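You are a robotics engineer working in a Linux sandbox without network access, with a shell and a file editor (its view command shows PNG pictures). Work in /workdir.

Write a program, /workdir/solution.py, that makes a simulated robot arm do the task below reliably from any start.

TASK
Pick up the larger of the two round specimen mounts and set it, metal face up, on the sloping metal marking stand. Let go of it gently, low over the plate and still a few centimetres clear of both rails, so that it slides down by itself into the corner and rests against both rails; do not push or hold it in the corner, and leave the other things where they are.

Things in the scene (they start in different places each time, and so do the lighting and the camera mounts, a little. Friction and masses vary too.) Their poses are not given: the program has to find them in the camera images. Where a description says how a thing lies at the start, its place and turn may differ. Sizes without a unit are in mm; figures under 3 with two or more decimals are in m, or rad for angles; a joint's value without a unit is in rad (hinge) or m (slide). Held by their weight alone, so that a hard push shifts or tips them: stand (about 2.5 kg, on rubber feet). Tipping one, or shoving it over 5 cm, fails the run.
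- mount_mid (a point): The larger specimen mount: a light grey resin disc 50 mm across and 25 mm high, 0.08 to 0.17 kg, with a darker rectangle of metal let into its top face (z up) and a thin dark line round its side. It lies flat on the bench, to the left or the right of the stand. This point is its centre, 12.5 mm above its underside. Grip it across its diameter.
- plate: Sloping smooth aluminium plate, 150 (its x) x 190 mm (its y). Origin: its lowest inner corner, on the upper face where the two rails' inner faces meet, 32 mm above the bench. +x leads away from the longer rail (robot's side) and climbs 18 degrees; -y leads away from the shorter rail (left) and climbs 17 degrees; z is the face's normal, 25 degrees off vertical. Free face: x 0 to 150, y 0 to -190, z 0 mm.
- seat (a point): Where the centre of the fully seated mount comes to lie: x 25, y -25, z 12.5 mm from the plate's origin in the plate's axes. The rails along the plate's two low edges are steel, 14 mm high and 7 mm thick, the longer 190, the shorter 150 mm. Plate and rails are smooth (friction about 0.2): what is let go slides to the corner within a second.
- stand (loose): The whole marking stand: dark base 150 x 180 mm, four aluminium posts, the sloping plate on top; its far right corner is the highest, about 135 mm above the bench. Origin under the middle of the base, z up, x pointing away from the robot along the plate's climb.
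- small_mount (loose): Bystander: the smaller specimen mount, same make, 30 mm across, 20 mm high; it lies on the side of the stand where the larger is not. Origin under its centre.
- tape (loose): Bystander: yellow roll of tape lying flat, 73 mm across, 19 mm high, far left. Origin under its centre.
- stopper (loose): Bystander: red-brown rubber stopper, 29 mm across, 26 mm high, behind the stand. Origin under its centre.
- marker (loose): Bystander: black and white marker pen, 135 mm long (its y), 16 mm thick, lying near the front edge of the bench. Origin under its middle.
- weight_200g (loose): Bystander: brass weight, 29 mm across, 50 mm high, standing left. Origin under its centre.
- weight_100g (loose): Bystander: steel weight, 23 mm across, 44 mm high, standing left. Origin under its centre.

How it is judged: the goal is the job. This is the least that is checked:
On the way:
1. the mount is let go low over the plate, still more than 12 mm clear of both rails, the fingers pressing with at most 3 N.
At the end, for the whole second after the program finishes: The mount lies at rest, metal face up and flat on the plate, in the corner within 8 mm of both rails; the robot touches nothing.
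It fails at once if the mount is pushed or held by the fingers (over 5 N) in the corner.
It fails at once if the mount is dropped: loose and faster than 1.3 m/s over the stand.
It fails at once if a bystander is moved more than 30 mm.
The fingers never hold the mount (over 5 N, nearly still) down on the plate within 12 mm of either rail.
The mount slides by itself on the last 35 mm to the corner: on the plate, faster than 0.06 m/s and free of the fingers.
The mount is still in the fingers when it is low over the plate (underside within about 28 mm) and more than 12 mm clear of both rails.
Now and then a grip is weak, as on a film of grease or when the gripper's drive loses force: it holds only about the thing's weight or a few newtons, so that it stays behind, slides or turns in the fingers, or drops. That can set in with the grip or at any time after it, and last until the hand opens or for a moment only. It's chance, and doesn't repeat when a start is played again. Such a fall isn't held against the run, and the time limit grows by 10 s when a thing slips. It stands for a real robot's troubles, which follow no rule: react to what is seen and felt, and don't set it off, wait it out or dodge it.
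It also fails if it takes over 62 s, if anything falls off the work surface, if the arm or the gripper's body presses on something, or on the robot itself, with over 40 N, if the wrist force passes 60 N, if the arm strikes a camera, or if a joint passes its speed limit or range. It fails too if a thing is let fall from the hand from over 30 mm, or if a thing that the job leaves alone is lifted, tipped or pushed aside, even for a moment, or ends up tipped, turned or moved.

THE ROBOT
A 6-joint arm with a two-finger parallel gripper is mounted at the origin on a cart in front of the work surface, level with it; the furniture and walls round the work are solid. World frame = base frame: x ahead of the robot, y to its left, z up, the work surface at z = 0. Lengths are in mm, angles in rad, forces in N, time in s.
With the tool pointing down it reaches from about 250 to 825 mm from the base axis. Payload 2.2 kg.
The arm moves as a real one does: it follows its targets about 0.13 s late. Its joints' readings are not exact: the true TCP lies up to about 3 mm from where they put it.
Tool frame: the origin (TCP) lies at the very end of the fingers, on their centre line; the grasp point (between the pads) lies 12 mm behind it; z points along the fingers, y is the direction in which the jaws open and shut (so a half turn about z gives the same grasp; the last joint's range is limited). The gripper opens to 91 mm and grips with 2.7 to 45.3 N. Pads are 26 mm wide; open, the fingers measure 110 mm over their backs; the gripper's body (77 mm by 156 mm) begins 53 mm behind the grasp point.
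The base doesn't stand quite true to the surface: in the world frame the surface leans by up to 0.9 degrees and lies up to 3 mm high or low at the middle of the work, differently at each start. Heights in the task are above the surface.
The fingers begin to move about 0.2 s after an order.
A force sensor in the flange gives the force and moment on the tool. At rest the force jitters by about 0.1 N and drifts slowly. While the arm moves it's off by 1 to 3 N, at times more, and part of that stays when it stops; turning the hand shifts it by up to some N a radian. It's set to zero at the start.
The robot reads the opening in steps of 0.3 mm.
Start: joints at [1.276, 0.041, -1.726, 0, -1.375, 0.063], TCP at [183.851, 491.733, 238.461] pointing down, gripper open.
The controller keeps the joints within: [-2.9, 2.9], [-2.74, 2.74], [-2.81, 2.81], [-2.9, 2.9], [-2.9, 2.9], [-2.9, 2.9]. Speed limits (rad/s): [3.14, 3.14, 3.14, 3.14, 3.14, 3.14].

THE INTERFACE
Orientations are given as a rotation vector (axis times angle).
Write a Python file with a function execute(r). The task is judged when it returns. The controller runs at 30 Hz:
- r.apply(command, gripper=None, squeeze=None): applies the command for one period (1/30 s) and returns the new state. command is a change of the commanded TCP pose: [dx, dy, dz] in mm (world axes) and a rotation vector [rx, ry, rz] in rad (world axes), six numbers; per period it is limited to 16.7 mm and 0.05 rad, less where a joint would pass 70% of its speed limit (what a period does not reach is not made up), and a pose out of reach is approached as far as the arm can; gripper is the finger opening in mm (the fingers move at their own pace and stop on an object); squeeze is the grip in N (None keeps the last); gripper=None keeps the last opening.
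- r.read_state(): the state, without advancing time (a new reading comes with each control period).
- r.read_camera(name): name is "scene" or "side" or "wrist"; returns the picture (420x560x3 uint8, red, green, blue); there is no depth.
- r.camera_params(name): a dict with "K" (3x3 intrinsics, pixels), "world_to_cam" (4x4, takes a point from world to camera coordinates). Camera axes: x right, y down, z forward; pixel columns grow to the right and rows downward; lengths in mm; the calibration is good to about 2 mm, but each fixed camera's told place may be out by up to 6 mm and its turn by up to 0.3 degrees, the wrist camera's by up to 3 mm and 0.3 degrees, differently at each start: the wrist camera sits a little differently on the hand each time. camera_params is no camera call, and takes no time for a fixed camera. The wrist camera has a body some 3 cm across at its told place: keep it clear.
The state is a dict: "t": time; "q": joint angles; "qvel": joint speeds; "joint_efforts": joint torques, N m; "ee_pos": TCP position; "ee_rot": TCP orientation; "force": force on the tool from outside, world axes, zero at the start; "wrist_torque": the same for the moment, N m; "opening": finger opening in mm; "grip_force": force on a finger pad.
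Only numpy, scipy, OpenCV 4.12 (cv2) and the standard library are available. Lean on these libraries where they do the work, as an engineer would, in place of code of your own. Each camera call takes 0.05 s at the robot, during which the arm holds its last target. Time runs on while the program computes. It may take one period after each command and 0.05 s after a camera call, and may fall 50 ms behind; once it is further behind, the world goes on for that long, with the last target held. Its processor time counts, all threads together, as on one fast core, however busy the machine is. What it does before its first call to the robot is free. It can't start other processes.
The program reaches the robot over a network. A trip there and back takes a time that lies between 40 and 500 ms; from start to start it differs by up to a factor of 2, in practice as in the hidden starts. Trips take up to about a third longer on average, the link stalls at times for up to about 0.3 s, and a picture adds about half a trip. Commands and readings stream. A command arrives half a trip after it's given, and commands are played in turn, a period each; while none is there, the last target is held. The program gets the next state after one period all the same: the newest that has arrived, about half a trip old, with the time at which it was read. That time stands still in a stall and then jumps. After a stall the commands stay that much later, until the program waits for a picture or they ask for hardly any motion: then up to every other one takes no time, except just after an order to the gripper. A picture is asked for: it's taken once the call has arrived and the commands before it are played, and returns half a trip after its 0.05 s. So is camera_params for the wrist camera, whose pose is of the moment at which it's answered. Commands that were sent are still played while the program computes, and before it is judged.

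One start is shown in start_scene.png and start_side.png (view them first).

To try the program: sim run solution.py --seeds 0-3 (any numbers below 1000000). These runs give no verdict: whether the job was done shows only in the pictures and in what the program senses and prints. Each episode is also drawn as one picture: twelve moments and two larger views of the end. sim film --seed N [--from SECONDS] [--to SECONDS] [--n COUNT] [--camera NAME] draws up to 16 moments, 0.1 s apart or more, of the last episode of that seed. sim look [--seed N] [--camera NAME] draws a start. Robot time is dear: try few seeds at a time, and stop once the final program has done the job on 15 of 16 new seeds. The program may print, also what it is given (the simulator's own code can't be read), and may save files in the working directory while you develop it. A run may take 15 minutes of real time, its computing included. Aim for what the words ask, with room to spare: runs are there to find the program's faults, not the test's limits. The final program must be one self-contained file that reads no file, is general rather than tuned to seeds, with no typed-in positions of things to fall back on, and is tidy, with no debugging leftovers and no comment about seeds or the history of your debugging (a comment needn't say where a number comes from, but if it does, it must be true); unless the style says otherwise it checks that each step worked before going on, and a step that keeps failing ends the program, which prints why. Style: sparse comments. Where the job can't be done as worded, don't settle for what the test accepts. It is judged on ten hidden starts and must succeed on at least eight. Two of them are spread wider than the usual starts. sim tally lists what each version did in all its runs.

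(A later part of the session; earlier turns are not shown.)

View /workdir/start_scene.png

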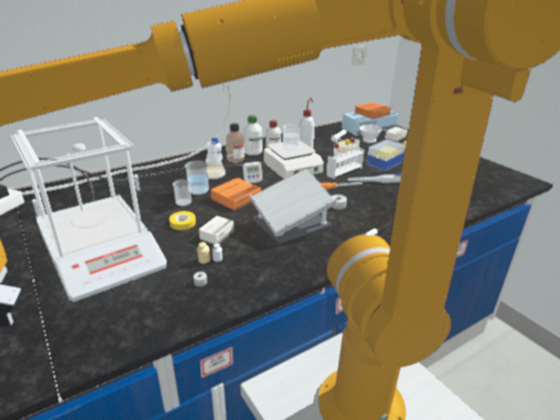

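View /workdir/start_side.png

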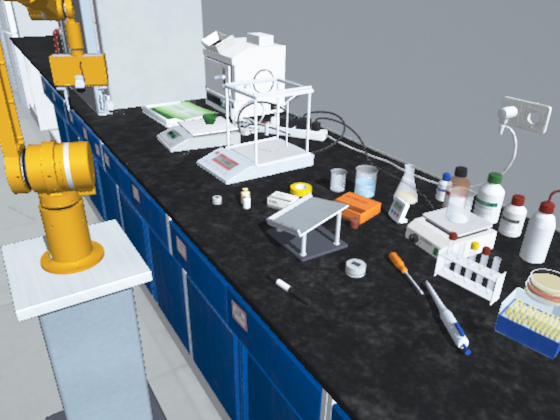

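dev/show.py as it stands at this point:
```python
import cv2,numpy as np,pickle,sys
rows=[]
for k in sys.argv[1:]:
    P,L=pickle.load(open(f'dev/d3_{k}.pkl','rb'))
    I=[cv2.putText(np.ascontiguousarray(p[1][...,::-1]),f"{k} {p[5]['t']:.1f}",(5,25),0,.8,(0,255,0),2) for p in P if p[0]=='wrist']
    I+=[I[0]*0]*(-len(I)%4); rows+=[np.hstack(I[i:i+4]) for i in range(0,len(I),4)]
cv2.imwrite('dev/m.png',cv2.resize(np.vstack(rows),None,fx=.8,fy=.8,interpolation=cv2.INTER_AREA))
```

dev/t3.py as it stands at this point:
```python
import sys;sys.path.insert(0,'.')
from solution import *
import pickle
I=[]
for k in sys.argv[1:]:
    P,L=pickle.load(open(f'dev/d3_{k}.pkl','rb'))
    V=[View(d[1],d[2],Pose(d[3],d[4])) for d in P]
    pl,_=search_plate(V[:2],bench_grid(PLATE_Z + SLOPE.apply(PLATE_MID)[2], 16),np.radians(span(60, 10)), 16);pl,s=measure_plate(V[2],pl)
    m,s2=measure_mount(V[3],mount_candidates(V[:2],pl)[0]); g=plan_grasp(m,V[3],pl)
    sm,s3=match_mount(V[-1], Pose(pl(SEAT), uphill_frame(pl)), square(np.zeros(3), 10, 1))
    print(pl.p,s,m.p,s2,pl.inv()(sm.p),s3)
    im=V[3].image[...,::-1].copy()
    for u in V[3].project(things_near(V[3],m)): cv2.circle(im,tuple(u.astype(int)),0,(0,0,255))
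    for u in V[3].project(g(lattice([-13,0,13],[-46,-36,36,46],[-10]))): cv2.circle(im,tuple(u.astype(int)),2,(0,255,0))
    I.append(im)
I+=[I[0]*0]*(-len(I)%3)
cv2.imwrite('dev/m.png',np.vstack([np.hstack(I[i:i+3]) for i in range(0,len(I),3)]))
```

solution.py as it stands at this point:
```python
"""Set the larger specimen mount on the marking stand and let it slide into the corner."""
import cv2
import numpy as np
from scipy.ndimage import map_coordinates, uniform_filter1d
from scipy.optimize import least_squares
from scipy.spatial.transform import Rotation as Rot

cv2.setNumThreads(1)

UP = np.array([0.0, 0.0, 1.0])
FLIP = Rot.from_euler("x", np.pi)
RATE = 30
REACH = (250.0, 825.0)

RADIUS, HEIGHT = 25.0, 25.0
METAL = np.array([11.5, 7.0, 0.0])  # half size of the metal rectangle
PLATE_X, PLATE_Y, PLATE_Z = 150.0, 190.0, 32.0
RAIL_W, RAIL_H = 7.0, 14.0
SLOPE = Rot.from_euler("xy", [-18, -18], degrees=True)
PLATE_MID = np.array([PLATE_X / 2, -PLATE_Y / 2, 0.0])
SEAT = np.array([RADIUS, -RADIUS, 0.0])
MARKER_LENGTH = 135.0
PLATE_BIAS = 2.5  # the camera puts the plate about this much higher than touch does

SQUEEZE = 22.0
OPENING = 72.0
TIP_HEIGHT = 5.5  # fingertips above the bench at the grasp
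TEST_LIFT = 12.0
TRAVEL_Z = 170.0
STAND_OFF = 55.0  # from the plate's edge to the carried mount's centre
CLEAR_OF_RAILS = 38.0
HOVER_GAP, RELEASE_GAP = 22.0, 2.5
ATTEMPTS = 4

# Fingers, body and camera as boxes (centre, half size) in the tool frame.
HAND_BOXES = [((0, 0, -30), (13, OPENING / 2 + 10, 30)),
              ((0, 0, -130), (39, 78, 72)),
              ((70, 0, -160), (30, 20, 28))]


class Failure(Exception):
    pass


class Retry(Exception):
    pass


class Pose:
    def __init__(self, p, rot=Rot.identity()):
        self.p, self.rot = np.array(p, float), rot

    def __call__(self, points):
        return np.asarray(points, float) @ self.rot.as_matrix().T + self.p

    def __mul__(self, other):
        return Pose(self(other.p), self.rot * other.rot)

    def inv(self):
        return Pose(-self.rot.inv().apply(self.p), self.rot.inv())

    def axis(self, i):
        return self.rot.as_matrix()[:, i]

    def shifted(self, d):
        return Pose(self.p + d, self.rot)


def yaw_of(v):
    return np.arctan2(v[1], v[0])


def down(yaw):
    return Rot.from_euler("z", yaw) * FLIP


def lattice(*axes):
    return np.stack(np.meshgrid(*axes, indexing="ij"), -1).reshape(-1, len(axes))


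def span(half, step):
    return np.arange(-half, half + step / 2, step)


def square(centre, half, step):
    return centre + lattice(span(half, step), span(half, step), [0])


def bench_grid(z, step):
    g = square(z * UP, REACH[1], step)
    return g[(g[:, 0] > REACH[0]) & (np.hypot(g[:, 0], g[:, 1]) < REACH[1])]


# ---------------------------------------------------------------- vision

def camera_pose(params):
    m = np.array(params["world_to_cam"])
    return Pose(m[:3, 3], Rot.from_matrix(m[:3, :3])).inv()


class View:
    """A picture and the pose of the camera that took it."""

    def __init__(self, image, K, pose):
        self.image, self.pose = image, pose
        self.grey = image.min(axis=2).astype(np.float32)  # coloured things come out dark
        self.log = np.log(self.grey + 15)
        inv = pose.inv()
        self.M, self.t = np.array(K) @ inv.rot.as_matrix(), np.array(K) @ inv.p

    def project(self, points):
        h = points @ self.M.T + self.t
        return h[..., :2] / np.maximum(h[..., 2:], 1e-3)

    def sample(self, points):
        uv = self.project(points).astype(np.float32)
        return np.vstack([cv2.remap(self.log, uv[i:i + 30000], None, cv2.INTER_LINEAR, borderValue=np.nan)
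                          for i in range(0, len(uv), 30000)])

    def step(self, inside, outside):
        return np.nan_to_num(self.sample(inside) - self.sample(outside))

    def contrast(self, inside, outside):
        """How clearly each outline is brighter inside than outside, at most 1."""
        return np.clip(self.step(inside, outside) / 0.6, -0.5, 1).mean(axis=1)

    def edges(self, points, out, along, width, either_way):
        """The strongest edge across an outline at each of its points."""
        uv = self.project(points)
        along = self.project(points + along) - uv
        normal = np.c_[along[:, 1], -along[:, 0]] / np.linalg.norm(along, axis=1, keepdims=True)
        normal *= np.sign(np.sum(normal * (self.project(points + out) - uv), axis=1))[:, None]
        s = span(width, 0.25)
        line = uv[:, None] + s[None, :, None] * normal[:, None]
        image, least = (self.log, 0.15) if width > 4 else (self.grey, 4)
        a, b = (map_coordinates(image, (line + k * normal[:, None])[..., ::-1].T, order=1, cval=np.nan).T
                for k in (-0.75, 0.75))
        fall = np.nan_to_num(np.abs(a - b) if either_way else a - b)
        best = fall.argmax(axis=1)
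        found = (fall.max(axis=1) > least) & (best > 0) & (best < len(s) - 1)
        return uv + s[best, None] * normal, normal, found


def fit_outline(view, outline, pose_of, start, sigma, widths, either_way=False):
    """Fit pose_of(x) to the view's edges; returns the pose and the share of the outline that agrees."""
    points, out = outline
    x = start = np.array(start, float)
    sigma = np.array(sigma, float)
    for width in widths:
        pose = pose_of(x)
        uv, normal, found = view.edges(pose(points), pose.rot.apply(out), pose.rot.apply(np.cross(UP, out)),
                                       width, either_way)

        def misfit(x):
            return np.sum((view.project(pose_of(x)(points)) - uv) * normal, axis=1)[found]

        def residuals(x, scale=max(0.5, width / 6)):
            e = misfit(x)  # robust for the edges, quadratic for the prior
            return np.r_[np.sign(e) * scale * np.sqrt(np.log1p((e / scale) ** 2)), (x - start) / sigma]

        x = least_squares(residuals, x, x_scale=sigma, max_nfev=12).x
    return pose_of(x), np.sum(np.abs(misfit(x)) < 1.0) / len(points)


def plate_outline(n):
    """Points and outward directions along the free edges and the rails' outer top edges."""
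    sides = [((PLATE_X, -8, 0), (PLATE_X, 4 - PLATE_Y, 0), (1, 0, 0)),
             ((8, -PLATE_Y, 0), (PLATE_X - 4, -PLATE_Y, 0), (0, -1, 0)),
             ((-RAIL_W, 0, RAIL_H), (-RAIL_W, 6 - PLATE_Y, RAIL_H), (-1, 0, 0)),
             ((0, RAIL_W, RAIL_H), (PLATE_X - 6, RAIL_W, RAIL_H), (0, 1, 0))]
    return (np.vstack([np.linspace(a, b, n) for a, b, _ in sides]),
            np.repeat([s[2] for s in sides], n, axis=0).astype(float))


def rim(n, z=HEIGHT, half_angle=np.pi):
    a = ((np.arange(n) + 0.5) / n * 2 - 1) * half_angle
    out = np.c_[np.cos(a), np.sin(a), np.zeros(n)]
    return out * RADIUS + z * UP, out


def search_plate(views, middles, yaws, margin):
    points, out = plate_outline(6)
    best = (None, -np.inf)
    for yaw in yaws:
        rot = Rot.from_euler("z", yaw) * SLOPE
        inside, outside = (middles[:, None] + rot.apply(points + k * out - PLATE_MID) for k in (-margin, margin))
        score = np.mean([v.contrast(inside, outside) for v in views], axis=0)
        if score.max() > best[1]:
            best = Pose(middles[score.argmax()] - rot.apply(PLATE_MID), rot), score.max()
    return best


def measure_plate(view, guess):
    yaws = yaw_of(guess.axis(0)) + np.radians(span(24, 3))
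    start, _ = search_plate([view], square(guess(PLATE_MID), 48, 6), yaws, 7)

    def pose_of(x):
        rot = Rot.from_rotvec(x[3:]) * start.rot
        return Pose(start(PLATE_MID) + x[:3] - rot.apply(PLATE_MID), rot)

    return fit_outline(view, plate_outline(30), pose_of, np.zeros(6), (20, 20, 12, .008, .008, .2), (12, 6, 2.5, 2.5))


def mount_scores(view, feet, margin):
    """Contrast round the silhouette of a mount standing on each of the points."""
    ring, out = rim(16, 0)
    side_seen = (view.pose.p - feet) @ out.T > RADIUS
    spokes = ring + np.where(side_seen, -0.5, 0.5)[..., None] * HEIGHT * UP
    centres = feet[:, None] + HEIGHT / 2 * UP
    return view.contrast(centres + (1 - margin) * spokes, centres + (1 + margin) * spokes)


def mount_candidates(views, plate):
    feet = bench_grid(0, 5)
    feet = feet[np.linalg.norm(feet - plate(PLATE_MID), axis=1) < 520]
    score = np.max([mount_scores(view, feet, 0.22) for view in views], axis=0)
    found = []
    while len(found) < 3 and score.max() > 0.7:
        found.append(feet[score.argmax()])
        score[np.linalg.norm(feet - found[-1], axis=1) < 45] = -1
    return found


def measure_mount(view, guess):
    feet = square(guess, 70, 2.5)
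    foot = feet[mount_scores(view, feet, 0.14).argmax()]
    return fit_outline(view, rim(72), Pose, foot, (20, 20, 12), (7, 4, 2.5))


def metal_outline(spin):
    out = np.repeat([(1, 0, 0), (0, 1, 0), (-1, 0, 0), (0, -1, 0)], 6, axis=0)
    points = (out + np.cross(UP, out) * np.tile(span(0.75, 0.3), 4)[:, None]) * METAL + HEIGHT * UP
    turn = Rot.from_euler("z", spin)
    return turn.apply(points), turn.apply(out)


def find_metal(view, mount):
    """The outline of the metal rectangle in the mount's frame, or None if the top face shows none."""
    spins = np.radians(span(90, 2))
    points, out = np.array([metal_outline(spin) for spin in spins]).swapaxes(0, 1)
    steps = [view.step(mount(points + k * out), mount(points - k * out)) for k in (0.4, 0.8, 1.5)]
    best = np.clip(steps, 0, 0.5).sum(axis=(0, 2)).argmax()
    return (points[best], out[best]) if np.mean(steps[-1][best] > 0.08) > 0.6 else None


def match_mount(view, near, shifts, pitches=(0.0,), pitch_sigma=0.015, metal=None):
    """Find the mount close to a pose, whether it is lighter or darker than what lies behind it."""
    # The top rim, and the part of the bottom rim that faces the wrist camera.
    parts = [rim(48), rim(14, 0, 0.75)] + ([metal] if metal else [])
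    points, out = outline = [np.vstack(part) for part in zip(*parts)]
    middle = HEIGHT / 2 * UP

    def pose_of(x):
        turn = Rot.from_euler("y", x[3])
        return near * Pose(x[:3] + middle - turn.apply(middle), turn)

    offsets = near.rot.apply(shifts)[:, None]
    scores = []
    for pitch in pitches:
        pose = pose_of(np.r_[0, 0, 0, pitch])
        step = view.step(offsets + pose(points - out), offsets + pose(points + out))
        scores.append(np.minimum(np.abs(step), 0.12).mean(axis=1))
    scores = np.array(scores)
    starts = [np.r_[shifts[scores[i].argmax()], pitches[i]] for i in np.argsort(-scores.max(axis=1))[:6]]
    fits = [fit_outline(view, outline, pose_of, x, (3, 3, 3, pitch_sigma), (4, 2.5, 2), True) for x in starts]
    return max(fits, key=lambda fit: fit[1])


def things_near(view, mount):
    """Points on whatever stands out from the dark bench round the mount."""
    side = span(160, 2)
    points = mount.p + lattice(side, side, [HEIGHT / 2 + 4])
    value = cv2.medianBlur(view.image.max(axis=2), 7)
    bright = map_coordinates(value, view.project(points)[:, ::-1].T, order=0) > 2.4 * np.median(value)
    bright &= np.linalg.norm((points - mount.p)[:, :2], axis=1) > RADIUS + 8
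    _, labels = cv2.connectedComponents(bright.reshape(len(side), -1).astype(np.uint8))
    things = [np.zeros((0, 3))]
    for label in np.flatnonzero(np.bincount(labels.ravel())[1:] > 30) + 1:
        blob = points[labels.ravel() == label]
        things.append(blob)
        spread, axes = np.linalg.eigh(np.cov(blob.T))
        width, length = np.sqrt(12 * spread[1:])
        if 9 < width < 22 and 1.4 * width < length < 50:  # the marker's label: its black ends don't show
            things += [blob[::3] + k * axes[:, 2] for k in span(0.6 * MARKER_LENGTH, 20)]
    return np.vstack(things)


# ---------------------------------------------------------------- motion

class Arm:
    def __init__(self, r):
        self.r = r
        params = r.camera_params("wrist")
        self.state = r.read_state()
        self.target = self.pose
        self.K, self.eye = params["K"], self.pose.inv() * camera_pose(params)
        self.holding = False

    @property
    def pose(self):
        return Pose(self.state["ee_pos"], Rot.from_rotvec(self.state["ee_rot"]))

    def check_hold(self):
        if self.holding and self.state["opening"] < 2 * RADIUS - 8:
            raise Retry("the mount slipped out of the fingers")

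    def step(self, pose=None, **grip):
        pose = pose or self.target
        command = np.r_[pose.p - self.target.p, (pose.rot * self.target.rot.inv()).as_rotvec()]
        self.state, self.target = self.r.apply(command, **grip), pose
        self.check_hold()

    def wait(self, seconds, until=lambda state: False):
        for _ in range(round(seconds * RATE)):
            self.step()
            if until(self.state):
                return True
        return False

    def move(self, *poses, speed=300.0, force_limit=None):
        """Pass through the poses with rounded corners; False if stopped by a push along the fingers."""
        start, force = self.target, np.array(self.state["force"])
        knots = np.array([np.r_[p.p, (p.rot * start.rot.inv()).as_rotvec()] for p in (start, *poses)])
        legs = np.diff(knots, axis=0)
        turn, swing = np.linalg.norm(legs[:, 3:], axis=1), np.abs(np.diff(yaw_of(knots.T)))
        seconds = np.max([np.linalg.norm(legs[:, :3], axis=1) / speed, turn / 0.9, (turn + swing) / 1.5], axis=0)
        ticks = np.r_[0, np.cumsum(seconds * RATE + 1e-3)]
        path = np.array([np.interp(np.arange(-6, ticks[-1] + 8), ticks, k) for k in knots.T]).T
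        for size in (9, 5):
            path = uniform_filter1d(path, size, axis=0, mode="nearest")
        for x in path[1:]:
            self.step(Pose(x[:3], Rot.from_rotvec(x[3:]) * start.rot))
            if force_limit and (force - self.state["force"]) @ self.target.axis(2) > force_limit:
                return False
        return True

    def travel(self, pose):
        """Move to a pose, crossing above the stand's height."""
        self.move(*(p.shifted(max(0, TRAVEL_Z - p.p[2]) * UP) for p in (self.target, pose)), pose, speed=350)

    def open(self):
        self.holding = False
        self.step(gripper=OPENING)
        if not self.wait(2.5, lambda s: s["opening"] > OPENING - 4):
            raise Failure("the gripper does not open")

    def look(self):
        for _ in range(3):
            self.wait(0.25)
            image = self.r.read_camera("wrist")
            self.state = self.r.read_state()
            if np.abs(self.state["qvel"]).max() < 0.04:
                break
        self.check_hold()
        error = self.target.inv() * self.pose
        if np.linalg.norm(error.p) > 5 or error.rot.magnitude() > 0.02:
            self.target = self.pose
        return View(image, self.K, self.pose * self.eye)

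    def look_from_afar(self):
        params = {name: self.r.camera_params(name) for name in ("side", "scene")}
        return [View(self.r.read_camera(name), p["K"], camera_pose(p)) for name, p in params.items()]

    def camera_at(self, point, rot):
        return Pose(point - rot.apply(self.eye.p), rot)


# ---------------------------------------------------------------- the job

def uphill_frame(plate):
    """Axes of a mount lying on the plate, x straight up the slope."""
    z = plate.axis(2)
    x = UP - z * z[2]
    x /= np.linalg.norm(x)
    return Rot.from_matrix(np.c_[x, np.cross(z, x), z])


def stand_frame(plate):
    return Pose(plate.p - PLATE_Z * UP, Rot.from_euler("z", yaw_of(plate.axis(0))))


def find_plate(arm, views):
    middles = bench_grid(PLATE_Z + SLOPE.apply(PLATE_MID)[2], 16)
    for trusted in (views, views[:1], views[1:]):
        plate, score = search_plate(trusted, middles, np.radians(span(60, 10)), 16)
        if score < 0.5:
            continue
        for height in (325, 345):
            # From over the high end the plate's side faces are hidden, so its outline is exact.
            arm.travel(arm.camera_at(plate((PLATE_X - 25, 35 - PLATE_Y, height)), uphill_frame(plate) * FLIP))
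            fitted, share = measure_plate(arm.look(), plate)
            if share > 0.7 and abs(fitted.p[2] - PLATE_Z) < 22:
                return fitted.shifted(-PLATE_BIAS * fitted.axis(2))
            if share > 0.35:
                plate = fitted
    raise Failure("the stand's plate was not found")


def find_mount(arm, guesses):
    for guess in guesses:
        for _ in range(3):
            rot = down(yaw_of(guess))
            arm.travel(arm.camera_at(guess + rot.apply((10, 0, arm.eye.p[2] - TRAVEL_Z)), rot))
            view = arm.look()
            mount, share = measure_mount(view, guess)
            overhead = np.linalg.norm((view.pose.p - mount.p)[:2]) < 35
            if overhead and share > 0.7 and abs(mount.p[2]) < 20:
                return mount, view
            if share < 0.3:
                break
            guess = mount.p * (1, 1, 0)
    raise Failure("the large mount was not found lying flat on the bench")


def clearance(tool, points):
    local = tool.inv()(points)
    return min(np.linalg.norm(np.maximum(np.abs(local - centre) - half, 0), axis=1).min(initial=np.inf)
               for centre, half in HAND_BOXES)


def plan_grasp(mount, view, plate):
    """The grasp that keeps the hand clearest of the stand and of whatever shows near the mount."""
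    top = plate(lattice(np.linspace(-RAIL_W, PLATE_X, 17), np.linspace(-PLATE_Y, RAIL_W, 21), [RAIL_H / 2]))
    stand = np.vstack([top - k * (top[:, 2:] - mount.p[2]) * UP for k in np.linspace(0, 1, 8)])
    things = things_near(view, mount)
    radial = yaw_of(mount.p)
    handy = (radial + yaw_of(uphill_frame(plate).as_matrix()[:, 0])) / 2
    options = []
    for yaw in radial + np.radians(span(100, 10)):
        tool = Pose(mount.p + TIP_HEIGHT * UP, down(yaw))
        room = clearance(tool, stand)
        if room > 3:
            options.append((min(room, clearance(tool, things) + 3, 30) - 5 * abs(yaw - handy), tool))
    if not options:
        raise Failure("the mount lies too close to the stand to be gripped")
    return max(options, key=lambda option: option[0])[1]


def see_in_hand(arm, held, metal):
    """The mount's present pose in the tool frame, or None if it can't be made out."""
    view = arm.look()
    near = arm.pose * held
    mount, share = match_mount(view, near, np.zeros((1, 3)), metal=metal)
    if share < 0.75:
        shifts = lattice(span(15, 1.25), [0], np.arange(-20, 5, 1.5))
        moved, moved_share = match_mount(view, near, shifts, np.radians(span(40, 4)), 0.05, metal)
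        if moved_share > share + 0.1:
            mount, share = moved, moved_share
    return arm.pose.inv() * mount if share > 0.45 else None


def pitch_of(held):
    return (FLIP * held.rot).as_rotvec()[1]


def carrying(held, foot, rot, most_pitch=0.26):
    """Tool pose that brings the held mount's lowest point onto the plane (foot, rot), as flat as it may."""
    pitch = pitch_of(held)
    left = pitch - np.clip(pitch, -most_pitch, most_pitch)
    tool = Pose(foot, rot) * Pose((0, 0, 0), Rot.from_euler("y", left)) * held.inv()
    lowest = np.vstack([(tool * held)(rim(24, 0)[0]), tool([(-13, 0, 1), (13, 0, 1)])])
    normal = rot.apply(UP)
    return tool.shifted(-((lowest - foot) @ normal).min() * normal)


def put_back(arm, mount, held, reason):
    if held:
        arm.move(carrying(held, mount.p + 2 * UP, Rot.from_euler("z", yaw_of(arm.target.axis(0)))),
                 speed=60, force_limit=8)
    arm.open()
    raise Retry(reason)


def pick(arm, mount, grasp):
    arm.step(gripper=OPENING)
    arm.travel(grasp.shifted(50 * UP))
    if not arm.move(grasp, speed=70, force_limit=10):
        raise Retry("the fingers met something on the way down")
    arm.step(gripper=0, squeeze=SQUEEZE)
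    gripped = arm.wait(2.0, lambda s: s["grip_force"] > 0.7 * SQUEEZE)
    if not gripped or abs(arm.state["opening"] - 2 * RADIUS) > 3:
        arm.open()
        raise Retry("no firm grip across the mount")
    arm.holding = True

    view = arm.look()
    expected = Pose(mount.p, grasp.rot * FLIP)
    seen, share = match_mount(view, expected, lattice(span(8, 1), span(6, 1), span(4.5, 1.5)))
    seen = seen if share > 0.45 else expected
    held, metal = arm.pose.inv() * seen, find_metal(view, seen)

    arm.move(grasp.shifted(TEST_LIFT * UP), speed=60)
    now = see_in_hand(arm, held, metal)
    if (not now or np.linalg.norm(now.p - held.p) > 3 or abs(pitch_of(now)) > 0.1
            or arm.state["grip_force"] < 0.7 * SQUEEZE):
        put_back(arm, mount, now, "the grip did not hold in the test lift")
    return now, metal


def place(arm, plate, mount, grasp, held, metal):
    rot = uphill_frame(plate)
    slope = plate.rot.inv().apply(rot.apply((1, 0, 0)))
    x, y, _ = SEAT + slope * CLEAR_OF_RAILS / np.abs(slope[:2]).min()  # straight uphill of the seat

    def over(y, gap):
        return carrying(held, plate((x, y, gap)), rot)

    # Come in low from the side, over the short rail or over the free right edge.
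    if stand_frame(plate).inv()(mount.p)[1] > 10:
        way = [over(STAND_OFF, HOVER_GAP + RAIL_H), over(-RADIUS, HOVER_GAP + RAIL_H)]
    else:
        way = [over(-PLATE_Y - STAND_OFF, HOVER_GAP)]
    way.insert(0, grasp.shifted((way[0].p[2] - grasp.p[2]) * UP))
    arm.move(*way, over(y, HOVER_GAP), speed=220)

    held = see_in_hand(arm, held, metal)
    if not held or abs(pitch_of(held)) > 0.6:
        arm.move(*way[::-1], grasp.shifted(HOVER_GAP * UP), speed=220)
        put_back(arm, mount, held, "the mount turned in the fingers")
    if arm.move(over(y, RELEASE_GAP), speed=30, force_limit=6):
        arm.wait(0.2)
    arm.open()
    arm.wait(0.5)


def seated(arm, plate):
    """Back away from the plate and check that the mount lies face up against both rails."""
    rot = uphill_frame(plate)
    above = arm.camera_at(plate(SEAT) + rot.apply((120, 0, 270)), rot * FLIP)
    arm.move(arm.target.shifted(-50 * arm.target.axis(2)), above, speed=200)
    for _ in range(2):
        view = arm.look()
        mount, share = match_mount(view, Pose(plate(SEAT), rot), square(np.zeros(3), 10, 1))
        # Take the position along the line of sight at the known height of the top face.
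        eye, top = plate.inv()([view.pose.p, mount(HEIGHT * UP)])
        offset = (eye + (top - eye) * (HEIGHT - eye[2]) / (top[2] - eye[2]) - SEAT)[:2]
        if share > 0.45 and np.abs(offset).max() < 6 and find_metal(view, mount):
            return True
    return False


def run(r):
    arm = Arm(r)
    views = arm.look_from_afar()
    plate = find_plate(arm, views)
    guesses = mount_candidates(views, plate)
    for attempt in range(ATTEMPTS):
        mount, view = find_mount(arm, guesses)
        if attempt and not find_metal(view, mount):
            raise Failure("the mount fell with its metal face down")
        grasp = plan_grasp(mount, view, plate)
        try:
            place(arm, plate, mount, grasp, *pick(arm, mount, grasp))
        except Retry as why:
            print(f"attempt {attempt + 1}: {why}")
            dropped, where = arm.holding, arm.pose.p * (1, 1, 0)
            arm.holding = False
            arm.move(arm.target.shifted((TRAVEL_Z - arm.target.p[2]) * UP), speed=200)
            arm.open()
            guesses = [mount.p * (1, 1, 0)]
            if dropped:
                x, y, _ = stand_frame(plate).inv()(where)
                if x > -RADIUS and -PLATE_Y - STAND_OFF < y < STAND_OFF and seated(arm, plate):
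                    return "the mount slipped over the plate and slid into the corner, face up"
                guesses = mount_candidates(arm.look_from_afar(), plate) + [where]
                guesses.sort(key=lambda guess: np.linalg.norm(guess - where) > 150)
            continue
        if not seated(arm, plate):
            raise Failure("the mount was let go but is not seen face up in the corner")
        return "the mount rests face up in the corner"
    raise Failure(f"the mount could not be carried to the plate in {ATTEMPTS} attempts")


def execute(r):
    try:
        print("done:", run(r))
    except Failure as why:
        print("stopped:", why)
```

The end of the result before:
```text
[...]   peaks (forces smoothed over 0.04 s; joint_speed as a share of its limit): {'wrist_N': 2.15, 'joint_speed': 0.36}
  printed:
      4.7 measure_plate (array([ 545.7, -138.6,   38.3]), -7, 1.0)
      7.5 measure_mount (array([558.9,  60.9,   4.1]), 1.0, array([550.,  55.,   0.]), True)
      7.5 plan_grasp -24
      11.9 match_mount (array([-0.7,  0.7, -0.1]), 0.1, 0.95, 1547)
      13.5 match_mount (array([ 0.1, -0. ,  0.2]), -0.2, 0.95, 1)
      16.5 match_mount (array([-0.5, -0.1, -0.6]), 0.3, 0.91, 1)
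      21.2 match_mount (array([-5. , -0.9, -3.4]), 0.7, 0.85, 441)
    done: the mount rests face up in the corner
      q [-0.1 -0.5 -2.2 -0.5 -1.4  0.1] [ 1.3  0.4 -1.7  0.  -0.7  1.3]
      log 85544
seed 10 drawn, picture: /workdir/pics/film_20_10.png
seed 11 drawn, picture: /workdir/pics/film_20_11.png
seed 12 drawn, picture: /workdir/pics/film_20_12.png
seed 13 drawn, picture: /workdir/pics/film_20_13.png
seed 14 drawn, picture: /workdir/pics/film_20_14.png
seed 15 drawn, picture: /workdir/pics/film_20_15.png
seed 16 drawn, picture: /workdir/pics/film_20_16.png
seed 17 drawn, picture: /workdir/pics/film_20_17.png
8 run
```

```bash
cd /workdir; python3 - <<'E'
import pickle,numpy as np,cv2
P,L=pickle.load(open('dev/d3_90243.pkl','rb'))
for s in L[::4]:
    if 10.3<s['t']<14.2: print(round(s['t'],2),s['ee_pos'].round(1),s['force'].round(1),s['opening'])
I=[cv2.resize(cv2.imread(f'pics/film_20_{k}.png')[675:],None,fx=.7,fy=.7,interpolation=cv2.INTER_AREA) for k in range(10,18)]
cv2.imwrite('dev/e.png',np.vstack([np.hstack(I[i:i+2]) for i in range(0,8,2)]))
E
python3 dev/show.py 85544
```

View /workdir/dev/e.png

View /workdir/dev/m.png

```text
10.35 [422.   57.6  67.6] [-0.4  1.6 -0.5] 72.036
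10.47 [422.2  57.4  55.1] [-1.   2.2  0.2] 72.036
10.57 [423.1  56.9  52.5] [-1.2  1.5  0.2] 72.036
10.72 [423.7  56.3  49.3] [-0.8  1.   0.1] 72.036
10.88 [423.5  55.8  41.5] [-1.4  1.5  1.4] 72.036
11.0 [423.1  55.6  32.6] [-1.   1.8  1.2] 72.036
11.14 [423.   55.5  22.5] [-1.5  1.6  0. ] 72.036
11.28 [422.9  55.5  13.3] [-0.3  0.9  0.8] 72.036
11.42 [422.8  55.5   5.3] [-1.5  1.3 -0.1] 72.036
11.54 [422.7  55.5   1.7] [-1.   1.5  0.2] 72.036
11.63 [422.9  55.5   0.9] [-0.6  1.5  0.7] 72.036
11.81 [423.2  55.3   0.9] [-1.   1.7  0.8] 70.73100000000001
11.93 [423.2  55.3   0.9] [-1.1  1.7  0.6] 58.986000000000004
12.04 [423.3  55.3   0.9] [-1.1  1.7  1.4] 49.59
12.19 [423.3  55.3   0.9] [-0.7  2.   1.2] 49.59
12.34 [423.3  55.3   0.9] [-1.2  1.5  1.2] 49.59
13.05 [423.3  55.3   0.8] [-1.3  1.5  6. ] 49.59
13.11 [423.3  55.3   0.8] [-1.6  1.8  6.1] 49.59
13.24 [423.3  55.3   0.8] [-2.2  2.   6.4] 49.59
13.47 [423.3  55.3   0.9] [-2.1  2.   6. ] 49.59
13.57 [423.3  55.3   0.9] [-1.9  1.9  5.9] 49.59
13.72 [422.2  55.1   1.7] [-0.6  1.3 -1.2] 49.59
13.84 [421.   54.8   6. ] [-1.4  1.8 -1.7] 49.59
```

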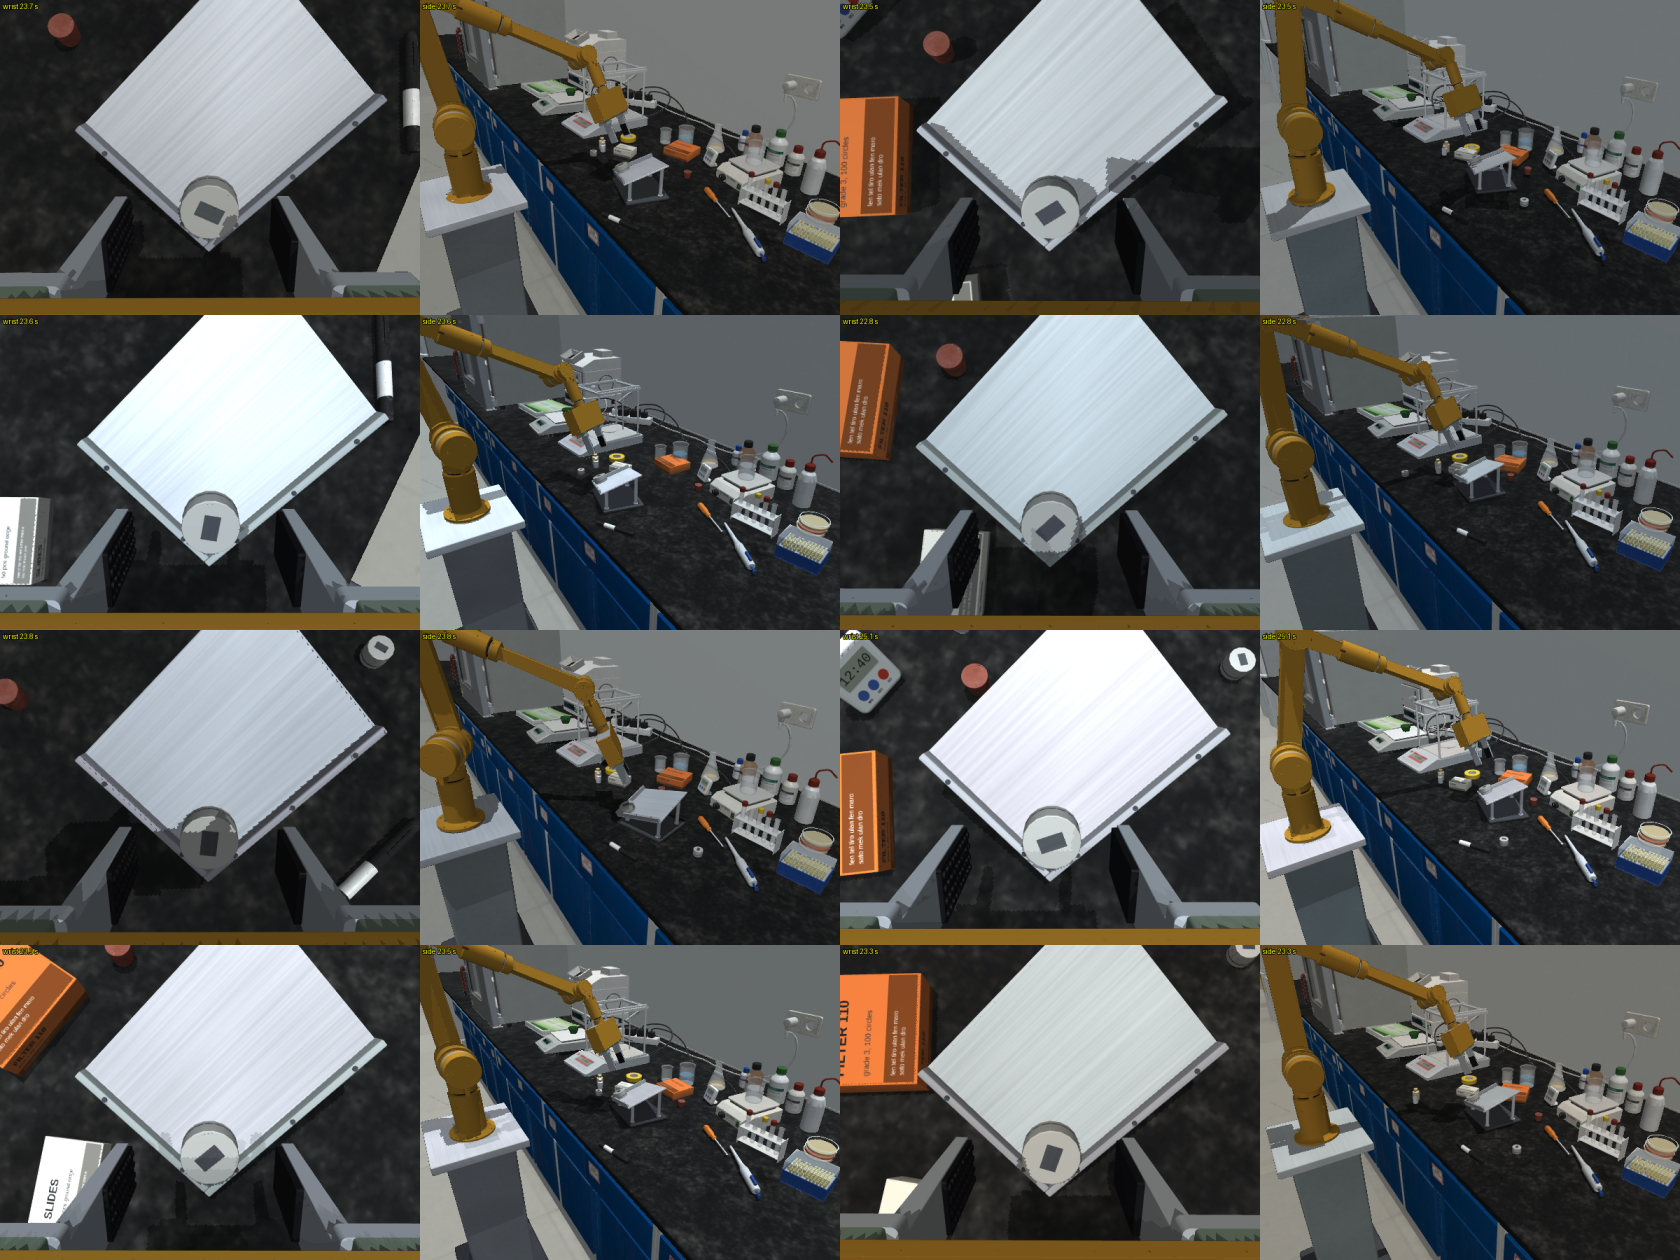

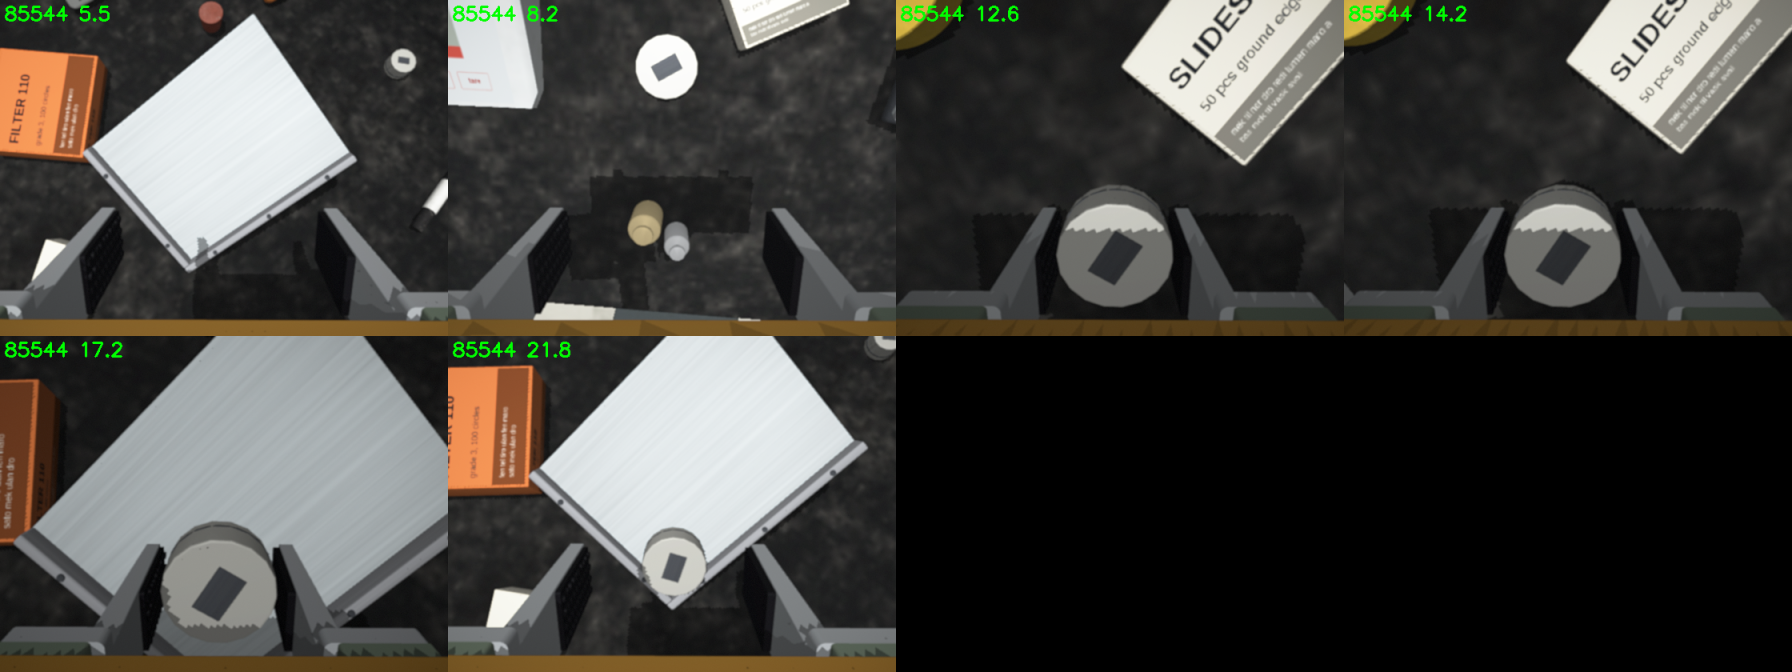

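```bash
cd /workdir; python3 - <<'E'
s=open('solution.py').read()
def rep(a,b):
    global s
    assert s.count(a)==1,a
    s=s.replace(a,b)
rep('''    """Points on whatever stands out from the dark bench round the mount."""''','''    """Points on whatever stands out from the dark bench, and over the large things, which may be tall."""''')
rep("    things = [np.zeros((0, 3))]\n","    things, tall = [np.zeros((0, 3))], [np.zeros((0, 3))]\n")
rep("        things.append(blob)\n","        things.append(blob)\n        if len(blob) > 400:\n            tall.append(blob[::3] + 45 * UP)\n")
rep("    return np.vstack(things)\n","    return np.vstack(things), np.vstack(tall)\n")
rep("    things = things_near(view, mount)\n","    things, tall = things_near(view, mount)\n")
rep('''        room = clearance(tool, stand)
        if room > 3:
            options.append((min(room, clearance(tool, things) + 3, 30) - 5 * abs(yaw - handy), tool))
''','''        room = np.minimum([clearance(tool, points) for points in (stand, things, tall)], 30)
        if room[0] > 3:
            options.append((np.log(room + (0, 1, 8)).sum() - 0.3 * abs(yaw - handy), tool))
''')
open('solution.py','w').write(s)
E
sed -i 's/things_near(V\[3\],m))/things_near(V[3],m)[0])/; s/print(pl.p/print(np.degrees(yaw_of(g.axis(0))),pl.p/' dev/t3.py; python3 dev/t3.py 0 1 2 4 5 85544 87505 55849 90243 | cut -c1-60
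cat > dev/inj.py <<'E'

def _inject(fn_name, delay, hold, width):
    f = globals()[fn_name]; st = {'n': None, 'done': False}
    def g(arm, *a):
        if not st['done']:
            st['done'] = True; r = arm.r; st['n'] = 0
            class R:
                def __getattr__(self, k): return getattr(r, k)
                def apply(self, c, **k):
                    if arm.holding: st['n'] += 1
                    if arm.holding and st['n'] == delay: k = dict(gripper=width); print('  INJECT', arm.state['t'], arm.target.p)
                    if arm.holding and st['n'] == delay + hold: k = dict(gripper=0)
                    return r.apply(c, **k)
            arm.r = R()
        return f(arm, *a)
    globals()[fn_name] = g
E
mk(){ cat solution.py dev/hook.py dev/inj.py > dev/p5.py; echo "_inject($1)" >> dev/p5.py; sim run dev/p5.py --seeds $2; }
mk "'pick',5,200,50.5" 20; mk "'place',26,6,53" 12; mk "'place',22,6,53" 11;  mk "'place',45,1,50.5" 13
```

View /workdir/dev/m.png

```text
-88.77064163284771 [ 460.86453905 -161.93174493   34.9558388
-139.25271648635908 [ 558.83798239 -113.59941186   32.916442
-4.144635507998152 [437.31068607 -84.85581734  36.60189283] 
-100.4629677498769 [ 396.85697283 -148.75084549   32.2023451
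-50.47756526113032 [436.30300834 -74.11046962  36.24451943] 
-53.783462828030444 [ 545.66365225 -138.57060783   38.328056
-83.38803801364679 [553.64636393 -93.48064798  35.85895079] 
-66.05825356092534 [ 513.05721638 -102.50055752   37.3986909
-32.599895846797054 [ 561.97658576 -137.37845603   30.185829
seed 20: ran (32.14 s, 0.62 s of it while the program computed)
  peaks (forces smoothed over 0.04 s; joint_speed as a share of its limit): {'wrist_N': 2.33, 'joint_speed': 0.36}
  printed:
      4.7 measure_plate (array([ 450.7, -210.5,   36.3]), 1, 1.0)
      6.9 measure_mount (array([424.3, -50.8,  -0.8]), 1.0, array([415., -60.,   0.]), True)
      6.9 plan_grasp -27
      INJECT 10.825 [424.3 -50.8   4.7]
      11.0 match_mount (array([ 0.1,  0.4, -1. ]), 0.3, 0.77, 1547)
      12.6 match_mount (array([-0.5, -0.6,  0. ]), 0.0, 0.09, 1)
      12.6 match_mount (array([ 2.4,  0.3, -9.7]), -0.3, 0.81, 425)
    attempt 1: the grip did not hold in the test lift
      17.0 measure_mount (array([424. , -51. ,  -1.4]), 1.0, array([424.3, -50.8,  -0. ]), True)
      17.0 plan_grasp -27
      21.1 match_mount (array([ 0.4,  0.2, -0.5]), 0.2, 0.79, 1547)
      22.6 match_mount (array([0.1, 0. , 0.1]), -0.6, 0.8, 1)
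      25.3 match_mount (array([-0.5,  0.1, -1. ]), -0.5, 0.74, 1)
      25.3 match_mount (array([ 0.1,  0.2, -0.6]), -1.9, 0.76, 425)
      29.9 match_mount (array([-4.3,  0.5, -3.4]), 0.3, 0.58, 441)
    done: the mount rests face up in the corner
      q [-0.3 -0.6 -2.3 -0.4 -1.4  0.1] [ 1.3  0.1 -1.7  0.  -0.6  1. ]
      log 93313
seed 20 drawn, picture: /workdir/pics/film_21_20.png
1 run
seed 12: ran (32.57 s, 0.34 s of it while the program computed)
  peaks (forces smoothed over 0.04 s; joint_speed as a share of its limit): {'wrist_N': 2.5, 'joint_speed': 0.59}
  printed:
      5.0 measure_plate (array([ 449. , -108.7,   37.7]), -15, 1.0)
      7.3 measure_mount (array([ 591.8, -364. ,    1.9]), 1.0, array([ 590., -355.,    0.]), True)
      7.3 plan_grasp -42
      11.4 match_mount (array([-0.9,  0.6,  0.8]), 0.3, 0.95, 1547)
      13.0 match_mount (array([ 0.1, -0.1,  0.2]), -0.3, 0.86, 1)
      INJECT 14.6167 [ 580.2 -362.   146.9]
    attempt 1: the mount slipped out of the fingers
      19.4 match_mount (array([-6.2, -0.9, -0.5]), -0.0, 0.18, 441)
      20.3 match_mount (array([-6.1,  0.2, -0.4]), -0.0, 0.19, 441)
      24.0 measure_mount (array([ 576.9, -388.2,    9.9]), 0.19, array([ 575., -355.,    0.]), False)
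      25.6 measure_mount (array([ 515.5, -289.6,    3.1]), 0.18, array([ 497.4, -351.7,    0. ]), False)
      27.9 measure_mount (array([616.8,   4.3, -24.5]), 0.21, array([650., -35.,   0.]), False)
      30.2 measure_mount (array([518.3, 312.3,  -4.9]), 0.18, array([560., 290.,   0.]), False)
    stopped: the large mount was not found lying flat on the bench
      q [-0.5 -0.6 -2.3 -0.5 -1.4  0.1] [ 1.3  0.7 -1.4  0.  -0.8  1.3]
      log 50870
seed 12 drawn, picture: /workdir/pics/film_22_12.png
1 run
seed 11: ran (36.82 s, 0.4 s of it while the program computed)
  peaks (forces smoothed over 0.04 s; joint_speed as a share of its limit): {'wrist_N': 5.47, 'joint_speed': 0.39}
  printed:
      4.8 measure_plate (array([ 561.9, -137.4,   30.2]), -22, 1.0)
      7.8 measure_mount (array([423. ,  54.9,  -5.6]), 1.0, array([410.,  60.,   0.]), True)
      7.8 plan_grasp -33
      12.3 match_mount (array([-1.8, -0.6, -1.6]), 0.4, 0.94, 1547)
      13.8 match_mount (array([0. , 0. , 0.1]), -0.0, 0.84, 1)
      INJECT 15.0833 [463.6  26.   72. ]
    attempt 1: the mount slipped out of the fingers
      21.6 measure_mount (array([507.6, -25. ,  -5.4]), 1.0, array([495., -20.,   0.]), True)
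      21.6 plan_grasp -3
      25.4 match_mount (array([-0.1, -0.7, -1.2]), 0.2, 0.92, 1547)
      26.9 match_mount (array([ 0. , -0. ,  0.1]), -0.3, 0.91, 1)
      30.4 match_mount (array([-1.3, -0.1, -2.4]), 0.8, 0.92, 1)
      34.7 match_mount (array([-3.8,  0.6, -1.9]), 0.5, 0.84, 441)
    done: the mount rests face up in the corner
      q [-0.1 -0.4 -2.2 -0.6 -1.4  0.1] [ 1.3  0.3 -1.7  0.  -0.8  1.6]
      log 84756
seed 11 drawn, picture: /workdir/pics/film_23_11.png
1 run
seed 13: ran (22.82 s, 0.3 s of it while the program computed)
  peaks (forces smoothed over 0.04 s; joint_speed as a share of its limit): {'wrist_N': 2.37, 'joint_speed': 0.56}
  printed:
      4.7 measure_plate (array([553.6, -93.5,  35.9]), -11, 1.0)
      6.8 measure_mount (array([ 564.8, -372.3,   -2.2]), 1.0, array([ 565., -365.,    0.]), True)
      6.8 plan_grasp -83
      11.5 match_mount (array([-3.2, -1.5,  1. ]), 0.9, 0.89, 1547)
      12.9 match_mount (array([-0.1,  0. ,  0. ]), -0.2, 0.79, 1)
      INJECT 15.0 [ 546.5 -322.7  150.7]
      16.4 match_mount (array([-1.3, -0. , -2. ]), 0.2, 0.92, 1)
      20.7 match_mount (array([-4.8, -0.3, -2.8]), 0.8, 0.73, 441)
    done: the mount rests face up in the corner
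      q [-0.5 -0.4 -2.1 -0.6 -1.4  0.1] [ 1.3  0.6 -1.4  0.  -0.8  1.3]
      log 87066
seed 13 drawn, picture: /workdir/pics/film_24_13.png
1 run
```

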